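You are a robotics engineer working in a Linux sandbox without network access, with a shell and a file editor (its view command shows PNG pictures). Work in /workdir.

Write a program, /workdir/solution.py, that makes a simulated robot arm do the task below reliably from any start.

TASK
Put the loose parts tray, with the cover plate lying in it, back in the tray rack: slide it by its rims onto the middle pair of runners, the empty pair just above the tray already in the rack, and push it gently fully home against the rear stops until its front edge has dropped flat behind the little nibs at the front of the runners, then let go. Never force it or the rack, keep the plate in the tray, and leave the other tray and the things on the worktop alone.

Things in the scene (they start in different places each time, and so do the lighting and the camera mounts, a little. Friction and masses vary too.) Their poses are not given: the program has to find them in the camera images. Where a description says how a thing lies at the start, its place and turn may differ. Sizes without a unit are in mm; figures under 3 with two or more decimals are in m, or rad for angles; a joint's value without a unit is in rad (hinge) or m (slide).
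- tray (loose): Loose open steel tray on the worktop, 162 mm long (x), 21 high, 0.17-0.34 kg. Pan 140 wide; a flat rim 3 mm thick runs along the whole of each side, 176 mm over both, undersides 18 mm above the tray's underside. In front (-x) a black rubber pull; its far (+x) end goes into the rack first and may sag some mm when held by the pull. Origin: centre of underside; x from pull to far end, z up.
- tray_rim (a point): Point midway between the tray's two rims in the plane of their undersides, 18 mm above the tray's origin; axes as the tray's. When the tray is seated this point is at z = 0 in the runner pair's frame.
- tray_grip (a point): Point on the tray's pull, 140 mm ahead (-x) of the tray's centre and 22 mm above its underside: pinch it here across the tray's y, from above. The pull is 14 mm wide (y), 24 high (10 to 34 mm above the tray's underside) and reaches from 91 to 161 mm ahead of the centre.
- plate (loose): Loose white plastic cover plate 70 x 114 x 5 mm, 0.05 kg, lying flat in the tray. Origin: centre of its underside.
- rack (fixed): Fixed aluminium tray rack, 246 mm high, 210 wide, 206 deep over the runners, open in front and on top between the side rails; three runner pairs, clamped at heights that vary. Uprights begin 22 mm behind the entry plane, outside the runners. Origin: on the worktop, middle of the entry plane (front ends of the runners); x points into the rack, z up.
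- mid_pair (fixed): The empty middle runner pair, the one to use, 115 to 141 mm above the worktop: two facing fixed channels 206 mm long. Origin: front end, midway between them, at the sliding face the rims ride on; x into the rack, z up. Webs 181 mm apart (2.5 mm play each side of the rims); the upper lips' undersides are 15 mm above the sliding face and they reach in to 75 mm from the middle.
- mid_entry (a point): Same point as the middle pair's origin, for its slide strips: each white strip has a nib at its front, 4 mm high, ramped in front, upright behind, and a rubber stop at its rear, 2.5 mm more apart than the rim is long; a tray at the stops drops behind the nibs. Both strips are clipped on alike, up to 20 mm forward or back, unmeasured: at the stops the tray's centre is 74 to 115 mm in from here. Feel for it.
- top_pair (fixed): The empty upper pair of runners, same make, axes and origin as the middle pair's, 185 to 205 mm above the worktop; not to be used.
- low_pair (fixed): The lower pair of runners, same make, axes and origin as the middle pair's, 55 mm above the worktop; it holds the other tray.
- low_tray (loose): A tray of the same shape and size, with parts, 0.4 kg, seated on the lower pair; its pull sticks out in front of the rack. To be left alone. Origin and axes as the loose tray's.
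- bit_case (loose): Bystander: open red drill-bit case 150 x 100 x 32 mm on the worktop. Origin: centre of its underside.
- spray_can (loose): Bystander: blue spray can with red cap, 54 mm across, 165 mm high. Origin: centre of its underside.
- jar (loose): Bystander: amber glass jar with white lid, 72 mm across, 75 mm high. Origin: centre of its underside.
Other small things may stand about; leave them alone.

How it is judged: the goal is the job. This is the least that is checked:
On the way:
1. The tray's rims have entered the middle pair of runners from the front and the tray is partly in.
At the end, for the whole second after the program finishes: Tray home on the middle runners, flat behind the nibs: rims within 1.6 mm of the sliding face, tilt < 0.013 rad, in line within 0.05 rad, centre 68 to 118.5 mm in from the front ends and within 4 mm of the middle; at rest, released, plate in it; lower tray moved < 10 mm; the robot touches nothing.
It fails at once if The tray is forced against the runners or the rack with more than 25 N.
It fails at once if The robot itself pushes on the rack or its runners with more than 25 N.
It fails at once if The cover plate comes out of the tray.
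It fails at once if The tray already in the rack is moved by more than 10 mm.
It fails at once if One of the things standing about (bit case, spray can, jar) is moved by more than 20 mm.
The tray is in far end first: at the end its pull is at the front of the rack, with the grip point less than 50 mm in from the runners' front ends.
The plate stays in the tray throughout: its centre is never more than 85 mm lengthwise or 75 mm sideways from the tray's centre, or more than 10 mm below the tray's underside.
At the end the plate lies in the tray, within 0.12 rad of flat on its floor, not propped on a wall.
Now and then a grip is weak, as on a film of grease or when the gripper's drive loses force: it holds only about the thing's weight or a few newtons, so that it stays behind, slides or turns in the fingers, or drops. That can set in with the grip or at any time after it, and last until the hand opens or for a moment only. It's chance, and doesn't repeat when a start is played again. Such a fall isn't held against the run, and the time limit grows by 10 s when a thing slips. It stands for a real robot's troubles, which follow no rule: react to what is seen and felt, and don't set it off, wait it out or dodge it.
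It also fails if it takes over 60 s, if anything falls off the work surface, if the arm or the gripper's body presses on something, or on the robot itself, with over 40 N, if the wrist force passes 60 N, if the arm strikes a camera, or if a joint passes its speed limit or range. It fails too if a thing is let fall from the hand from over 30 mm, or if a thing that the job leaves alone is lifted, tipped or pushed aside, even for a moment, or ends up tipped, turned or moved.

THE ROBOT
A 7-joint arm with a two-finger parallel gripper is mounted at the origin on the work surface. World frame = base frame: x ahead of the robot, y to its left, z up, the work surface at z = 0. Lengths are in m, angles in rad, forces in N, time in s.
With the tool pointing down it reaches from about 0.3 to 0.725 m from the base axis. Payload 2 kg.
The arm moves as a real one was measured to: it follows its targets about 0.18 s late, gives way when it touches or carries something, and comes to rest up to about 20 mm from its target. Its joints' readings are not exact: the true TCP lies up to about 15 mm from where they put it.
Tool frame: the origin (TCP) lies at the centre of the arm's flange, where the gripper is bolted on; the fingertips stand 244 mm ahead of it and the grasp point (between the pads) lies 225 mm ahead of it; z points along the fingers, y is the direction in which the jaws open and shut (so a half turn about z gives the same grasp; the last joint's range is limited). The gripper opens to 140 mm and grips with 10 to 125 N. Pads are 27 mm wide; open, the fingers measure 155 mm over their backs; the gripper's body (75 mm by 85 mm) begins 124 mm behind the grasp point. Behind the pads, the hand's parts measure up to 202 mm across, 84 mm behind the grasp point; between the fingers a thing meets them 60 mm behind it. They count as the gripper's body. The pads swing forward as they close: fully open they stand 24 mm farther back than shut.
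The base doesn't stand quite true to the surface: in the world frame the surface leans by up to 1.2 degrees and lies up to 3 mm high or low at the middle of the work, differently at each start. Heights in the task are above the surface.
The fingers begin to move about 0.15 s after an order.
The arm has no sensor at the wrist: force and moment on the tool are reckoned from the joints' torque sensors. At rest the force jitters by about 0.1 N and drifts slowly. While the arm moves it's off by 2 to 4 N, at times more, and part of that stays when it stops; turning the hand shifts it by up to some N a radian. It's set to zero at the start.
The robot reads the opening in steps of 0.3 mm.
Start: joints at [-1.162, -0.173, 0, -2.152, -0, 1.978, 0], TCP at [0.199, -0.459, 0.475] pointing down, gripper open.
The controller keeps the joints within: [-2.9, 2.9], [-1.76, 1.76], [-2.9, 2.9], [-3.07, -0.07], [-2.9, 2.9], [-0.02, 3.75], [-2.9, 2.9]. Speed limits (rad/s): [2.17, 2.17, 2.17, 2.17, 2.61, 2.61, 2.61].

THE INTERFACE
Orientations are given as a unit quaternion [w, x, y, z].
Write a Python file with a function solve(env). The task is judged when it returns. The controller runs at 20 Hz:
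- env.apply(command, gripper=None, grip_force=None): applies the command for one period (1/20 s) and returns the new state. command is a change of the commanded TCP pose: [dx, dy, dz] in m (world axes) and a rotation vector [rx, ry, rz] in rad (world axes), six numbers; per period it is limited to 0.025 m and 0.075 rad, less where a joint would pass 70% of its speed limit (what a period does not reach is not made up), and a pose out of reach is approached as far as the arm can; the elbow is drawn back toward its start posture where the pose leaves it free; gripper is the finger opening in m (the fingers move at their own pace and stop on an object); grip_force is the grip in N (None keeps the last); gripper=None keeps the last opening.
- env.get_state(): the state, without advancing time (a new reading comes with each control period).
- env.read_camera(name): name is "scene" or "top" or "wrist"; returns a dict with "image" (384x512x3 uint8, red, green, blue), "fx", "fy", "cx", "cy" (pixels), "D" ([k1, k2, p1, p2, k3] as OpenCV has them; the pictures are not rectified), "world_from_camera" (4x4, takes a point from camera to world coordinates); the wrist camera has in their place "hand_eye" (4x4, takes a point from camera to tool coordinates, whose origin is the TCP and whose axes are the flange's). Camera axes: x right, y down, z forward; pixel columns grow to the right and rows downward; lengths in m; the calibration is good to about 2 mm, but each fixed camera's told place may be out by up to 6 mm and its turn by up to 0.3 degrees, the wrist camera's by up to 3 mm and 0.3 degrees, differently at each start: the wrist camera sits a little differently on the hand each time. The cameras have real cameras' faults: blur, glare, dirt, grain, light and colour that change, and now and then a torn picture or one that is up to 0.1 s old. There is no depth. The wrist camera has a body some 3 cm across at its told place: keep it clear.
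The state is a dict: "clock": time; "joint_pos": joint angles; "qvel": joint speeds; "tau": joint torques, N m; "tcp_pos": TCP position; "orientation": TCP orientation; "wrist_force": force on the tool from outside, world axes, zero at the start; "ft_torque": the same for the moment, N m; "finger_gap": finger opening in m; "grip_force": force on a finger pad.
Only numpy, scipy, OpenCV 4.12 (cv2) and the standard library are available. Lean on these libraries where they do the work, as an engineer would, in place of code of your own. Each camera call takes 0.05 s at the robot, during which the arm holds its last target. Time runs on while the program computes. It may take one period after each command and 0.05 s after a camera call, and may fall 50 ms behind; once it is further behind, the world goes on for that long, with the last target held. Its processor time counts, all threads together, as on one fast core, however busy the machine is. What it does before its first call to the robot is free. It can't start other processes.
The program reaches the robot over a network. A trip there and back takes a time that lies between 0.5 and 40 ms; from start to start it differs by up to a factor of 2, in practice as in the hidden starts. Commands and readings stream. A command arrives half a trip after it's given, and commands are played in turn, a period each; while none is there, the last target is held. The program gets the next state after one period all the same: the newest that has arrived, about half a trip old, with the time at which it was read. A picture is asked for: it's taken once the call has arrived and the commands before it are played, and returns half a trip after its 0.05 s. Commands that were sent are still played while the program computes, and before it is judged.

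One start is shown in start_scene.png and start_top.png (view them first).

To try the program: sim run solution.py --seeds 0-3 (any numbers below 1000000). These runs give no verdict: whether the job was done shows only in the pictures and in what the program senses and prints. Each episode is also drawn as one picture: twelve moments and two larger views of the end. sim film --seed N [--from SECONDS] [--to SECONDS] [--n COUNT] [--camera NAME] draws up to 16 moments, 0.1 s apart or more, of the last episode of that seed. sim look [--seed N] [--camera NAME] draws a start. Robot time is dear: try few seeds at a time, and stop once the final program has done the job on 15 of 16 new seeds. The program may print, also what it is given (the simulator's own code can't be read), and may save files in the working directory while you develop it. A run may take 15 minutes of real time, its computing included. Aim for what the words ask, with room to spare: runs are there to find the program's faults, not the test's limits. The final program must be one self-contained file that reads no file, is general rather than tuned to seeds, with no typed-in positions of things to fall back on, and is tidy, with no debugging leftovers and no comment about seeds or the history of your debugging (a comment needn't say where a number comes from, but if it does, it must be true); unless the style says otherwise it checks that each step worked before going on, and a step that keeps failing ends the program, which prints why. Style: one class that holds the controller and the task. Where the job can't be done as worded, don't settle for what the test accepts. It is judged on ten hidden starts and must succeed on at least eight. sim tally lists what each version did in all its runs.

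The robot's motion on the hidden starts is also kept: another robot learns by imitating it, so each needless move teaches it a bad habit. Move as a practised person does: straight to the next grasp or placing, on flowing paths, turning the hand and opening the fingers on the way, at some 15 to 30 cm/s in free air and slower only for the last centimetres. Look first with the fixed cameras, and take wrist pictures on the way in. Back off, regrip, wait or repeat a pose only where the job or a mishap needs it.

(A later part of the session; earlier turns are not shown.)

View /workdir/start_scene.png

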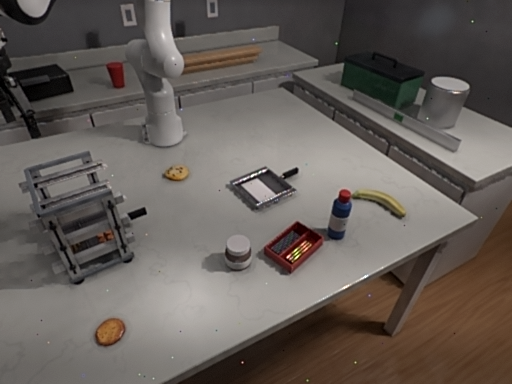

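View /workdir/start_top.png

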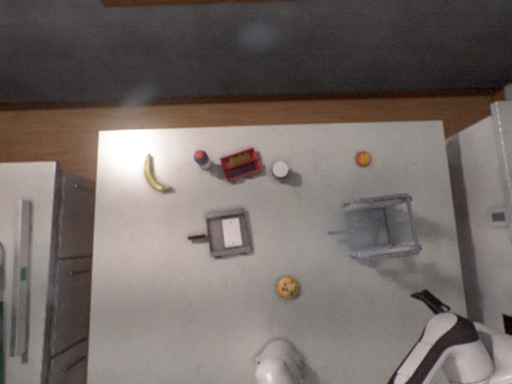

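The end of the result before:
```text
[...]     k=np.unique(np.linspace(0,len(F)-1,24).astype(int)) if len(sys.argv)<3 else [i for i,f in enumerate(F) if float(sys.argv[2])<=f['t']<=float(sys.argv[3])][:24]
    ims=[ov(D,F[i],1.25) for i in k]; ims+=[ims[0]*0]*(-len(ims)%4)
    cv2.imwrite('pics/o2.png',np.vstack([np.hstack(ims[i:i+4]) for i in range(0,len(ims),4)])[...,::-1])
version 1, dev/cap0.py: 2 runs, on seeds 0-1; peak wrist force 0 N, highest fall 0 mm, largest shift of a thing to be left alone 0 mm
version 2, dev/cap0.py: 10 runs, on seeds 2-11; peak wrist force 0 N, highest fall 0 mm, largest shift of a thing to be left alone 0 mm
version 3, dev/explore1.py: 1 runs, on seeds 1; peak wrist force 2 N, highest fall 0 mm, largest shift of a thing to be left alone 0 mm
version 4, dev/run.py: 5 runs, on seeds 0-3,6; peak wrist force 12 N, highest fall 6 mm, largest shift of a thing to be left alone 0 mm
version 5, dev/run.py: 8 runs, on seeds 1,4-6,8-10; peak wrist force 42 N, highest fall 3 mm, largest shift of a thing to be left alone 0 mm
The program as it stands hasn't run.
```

```bash
cd /workdir && sed -n 743,755p solution.py; sed -n '996,$p' solution.py; cat dev/t5.py
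```

```text
    def choose_entry(self):
        """The plainest way into the runners that leaves room to the spray can."""
        can, best = self.can_at_entry(), (-np.inf,)
        for tilt, swing, first in itertools.product((0, 0.12, 0.2, 0.28), (0, 0.05, 0.1), (-0.045, -0.033)):
            way = first, tilt, swing * np.sign(can[1])
            room = clearance([slide_pose(d, *way[1:]) for d in np.arange(first - 0.005, 0.19, 0.008)], can)
            best = max(best, (min(room, ENOUGH_ROOM) - 0.015 * tilt - 0.02 * swing, room, way))
            if room > ENOUGH_ROOM:
                break
        if best[1] < 0:
            raise Failure(f"the spray can stands in the only way into the runners, by {-1000 * best[1]:.0f} mm")
        self.first_depth, self.tilt, self.swing = best[2]

    # ------------------------------------------------------------ after a mishap

    def set_down(self):
        """Lower a slipped tray, which hangs with its far end on the worktop, letting it turn in the fingers."""
        self.gap = 0.0132
        self.comply(False)
        start = coordinates(self.hand)
        level = self.flat_under(self.hand @ inv(self.grip))
        drop = max(start[2] - (level @ self.grip)[2, 3], 0)
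        depth = (inv(self.entry) @ level @ FAR_END)[0, 3]
        back = max(0.221 - np.sqrt(max(0.221 ** 2 - drop ** 2, 0)), min(depth + 0.085, drop))
        end = coordinates(level @ pose(-back) @ self.grip)
        for _ in self.follow(lambda: [start + (end - start) * [0.7, 0.7, 0.3, 0.5, 0.5, 0.5], end], 0.12):
            pass
        for _ in range(4):
            self.step()

    def flat_under(self, tray):
        """The tray's pose if it lay on the worktop with its pull straight below."""
        seen = inv(self.worktop) @ tray
        x, y, _ = place(seen, GRIP_POINT)
        return self.worktop @ pose(x, y, yaw=np.arctan2(seen[1, 0], seen[0, 0])) @ pose(-GRIP_POINT[0])

    def guesses(self, lost):
        """Where a tray that left the hand at the pose `lost` may have come to rest."""
        yield lost
        if self.inside:
            for forward, pitch in itertools.product((0, -0.02), (-0.03, -0.12, -0.25)):
                yield lost @ pose(forward) @ FAR_END @ pose(pitch=pitch) @ inv(FAR_END)
        if self.worktop is not None:
            for forward, pitch in itertools.product((0, 0.03, -0.03), (0, -0.3)):
                yield self.flat_under(lost) @ pose(forward - 0.081) @ pose(0, 0, -0.04 * pitch, pitch=pitch) @ pose(0.081)

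    def find_tray_again(self, lost):
        """Look for the released tray: near where it was lost, then from higher up with all cameras."""
        model, doubt = self.models["tray"], variances(0.012, 0.008, 0.005, 0.015, 0.03, 0.05)
        for attempt in range(3):
            view = self.wrist_view()
            guesses = list(self.guesses(lost))
            if attempt:
                guesses += candidates([view] + self.fixed_views(), TRAY_OUTLINE, 5)
            blocker = self.models["rack"], self.poses["rack"]
            lower_tray = self.poses["rack"] @ pose(0.094, 0, 0.037)
            fits = [f for f in (fit(view, model, T, doubt, blocker) for T in guesses)
                    if np.linalg.norm((f.pose - lower_tray)[:3, 3]) > 0.035]
            found = max(fits, key=lambda f: f.match, default=None)
            if found and found.match > GOOD_MATCH + 0.04:
                self.poses["tray"], self.sightings["tray"] = found.pose, 1
                self.doubt[6:12], self.doubt[:, 6:12] = 0, 0
                self.doubt[6:12, 6:12] = 4 * SEARCH_MARGIN
                self.update_frames(1)
                depth, side, height = (inv(self.entry) @ self.tray @ FAR_END)[:3, 3]
                self.inside = depth > 0.005 and abs(side) < 0.01 and abs(height - 0.006) < 0.015
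                return
            self.comply(False)
            self.move_by((0, 0.04), (-0.03, 0.08))
        raise Failure("the tray cannot be found again")

    def recover(self):
        """Let the tray come to rest, let go of it and find it again."""
        self.speed = 0.0
        if self.held is not None:
            depth = self.far_end()[0]
            self.inside = depth > 0.004 and (self.inside or self.trim_anchor is not None)
            if self.state["finger_gap"] > 0.004:
                if self.inside:
                    sent = (inv(self.entry) @ self.target @ self.hold @ FAR_END)[0, 3]
                    self.let_down(sent, 0, 0.02 if depth > 0.125 else -min(0.25, 0.007 / depth))
                else:
                    self.set_down()
        self.open_fingers()
        self.find_tray_again(self.poses["tray"])

    # ------------------------------------------------------------ the job

    def attempt(self, first):
        self.reach_for_pull(first)
        self.close_fingers()
        if self.inside:
            depth, rest = self.far_end()[0], self.load(0, 4)
        else:
            self.carry()
            depth, rest = self.enter()
        self.let_down(self.slide_home(depth, rest), 0.001, -0.006)
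        self.open_fingers()
        return self.check_home()

    def run(self):
        self.survey()
        self.choose_entry()
        for attempt in range(5):
            try:
                report = self.attempt(first=attempt == 0)
            except Mishap as mishap:
                print(f"{self.clock:.1f} s: {mishap}")
                self.recover()
                if self.clock > 52:
                    break
            else:
                self.comply(False)
                self.move_by((-0.015, 0.03), (-0.05, 0.06))
                return report
        raise Failure("too many mishaps")


def solve(env):
    try:
        print(f"tray home: {TrayRacker(env).run()}")
    except Failure as failure:
        print(f"stopped: {failure}")
import sys,time,os; os.environ['OMP_NUM_THREADS']='1'; sys.path[:0]=['dev','.']
from solution import *; from common import load0
np.set_printoptions(precision=3,suppress=True,linewidth=170)
d=load0(0); Ts=[load0(s)['top']['world_from_camera'] for s in range(12)]; W=np.mean(Ts,0); u,_,vt=np.linalg.svd(W[:3,:3]); W[:3,:3]=u@vt
class E:
    def __init__(s,d): s.d=d
    def get_state(s): return s.d['state']
    def read_camera(s,c): return s.d[c]
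def boxd(B,pts): return np.linalg.norm(np.maximum(np.maximum(B[None,:,:,0]-pts[:,None],pts[:,None]-B[None,:,:,1]),0),axis=2).min()
for s in list(range(12))+list(range(100,180)):
    r=TrayRacker(E(load0(s) if s<12 else d))
    if s>=100:
        p=dict(d['top'],image=cv2.imread(f'looks/top_{s}.png')[...,::-1].copy()); r.fixed_views=lambda:[make_view(p,W)]; r.vote=lambda *a:0
    t=time.process_time()
    try: r.survey(); r.choose_entry()
    except Failure as e: print(s,r.can,e); continue
    t=time.process_time()-t; r.choose_grip(); B=solid(r.models['rack']); B=np.r_[B,[[[-.023,0],[y,y+.015],[z-.005,z+.004]] for y in(.075,-.09) for z in r.models['rack'].slides[:2]]]
    st=coordinates(r.hand); P=spline([st]+r.way_in(st,r.poses['rack']),np.linspace(0,1,100))
    cl=min(boxd(B,place(inv(r.poses['rack'])@pose(*p),[[x,y,z] for x in(-.015,.015) for y,z in ((.04,0),(-.04,0),(0,-.02),(.08,.084),(-.08,.084))])) for p in P)
    r.hold=inv(r.grip@HAND_TOOL); r.target=r.tray@r.grip@HAND_TOOL; st=coordinates(r.hand); t2=time.process_time(); de=r.choose_detour(st); t2=time.process_time()-t2
    C=spline([st]+r.way_to_rack(st,*de),np.linspace(0,1,100)); T=[pose(*p)@inv(r.grip) for p in C]
    c2=min(boxd(B,place(inv(r.poses['rack'])@X,CARGO)) for X in T); c3=clearance([inv(r.entry)@X for X in T],r.can_at_entry())
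    c4=clearance([slide_pose(x,r.tilt,r.swing) for x in np.arange(r.first_depth,.19,.002)],r.can_at_entry()); L=round(np.degrees(-coordinates(r.grip)[4]))
    if min(c3,c4)<.025 or c2<.015 or cl<.03 or L<18 or any(de): print(s,'t %.2f %.2f'%(t,t2),r.can,'lean',L,(r.first_depth,r.tilt,float(r.swing)),de,'hand-rack,tray-rack,can carry,can slide',np.array([cl,c2,c3,c4]),all(reachable(pose(*p)) for p in P),all(reachable(pose(*p)) for p in C))
```

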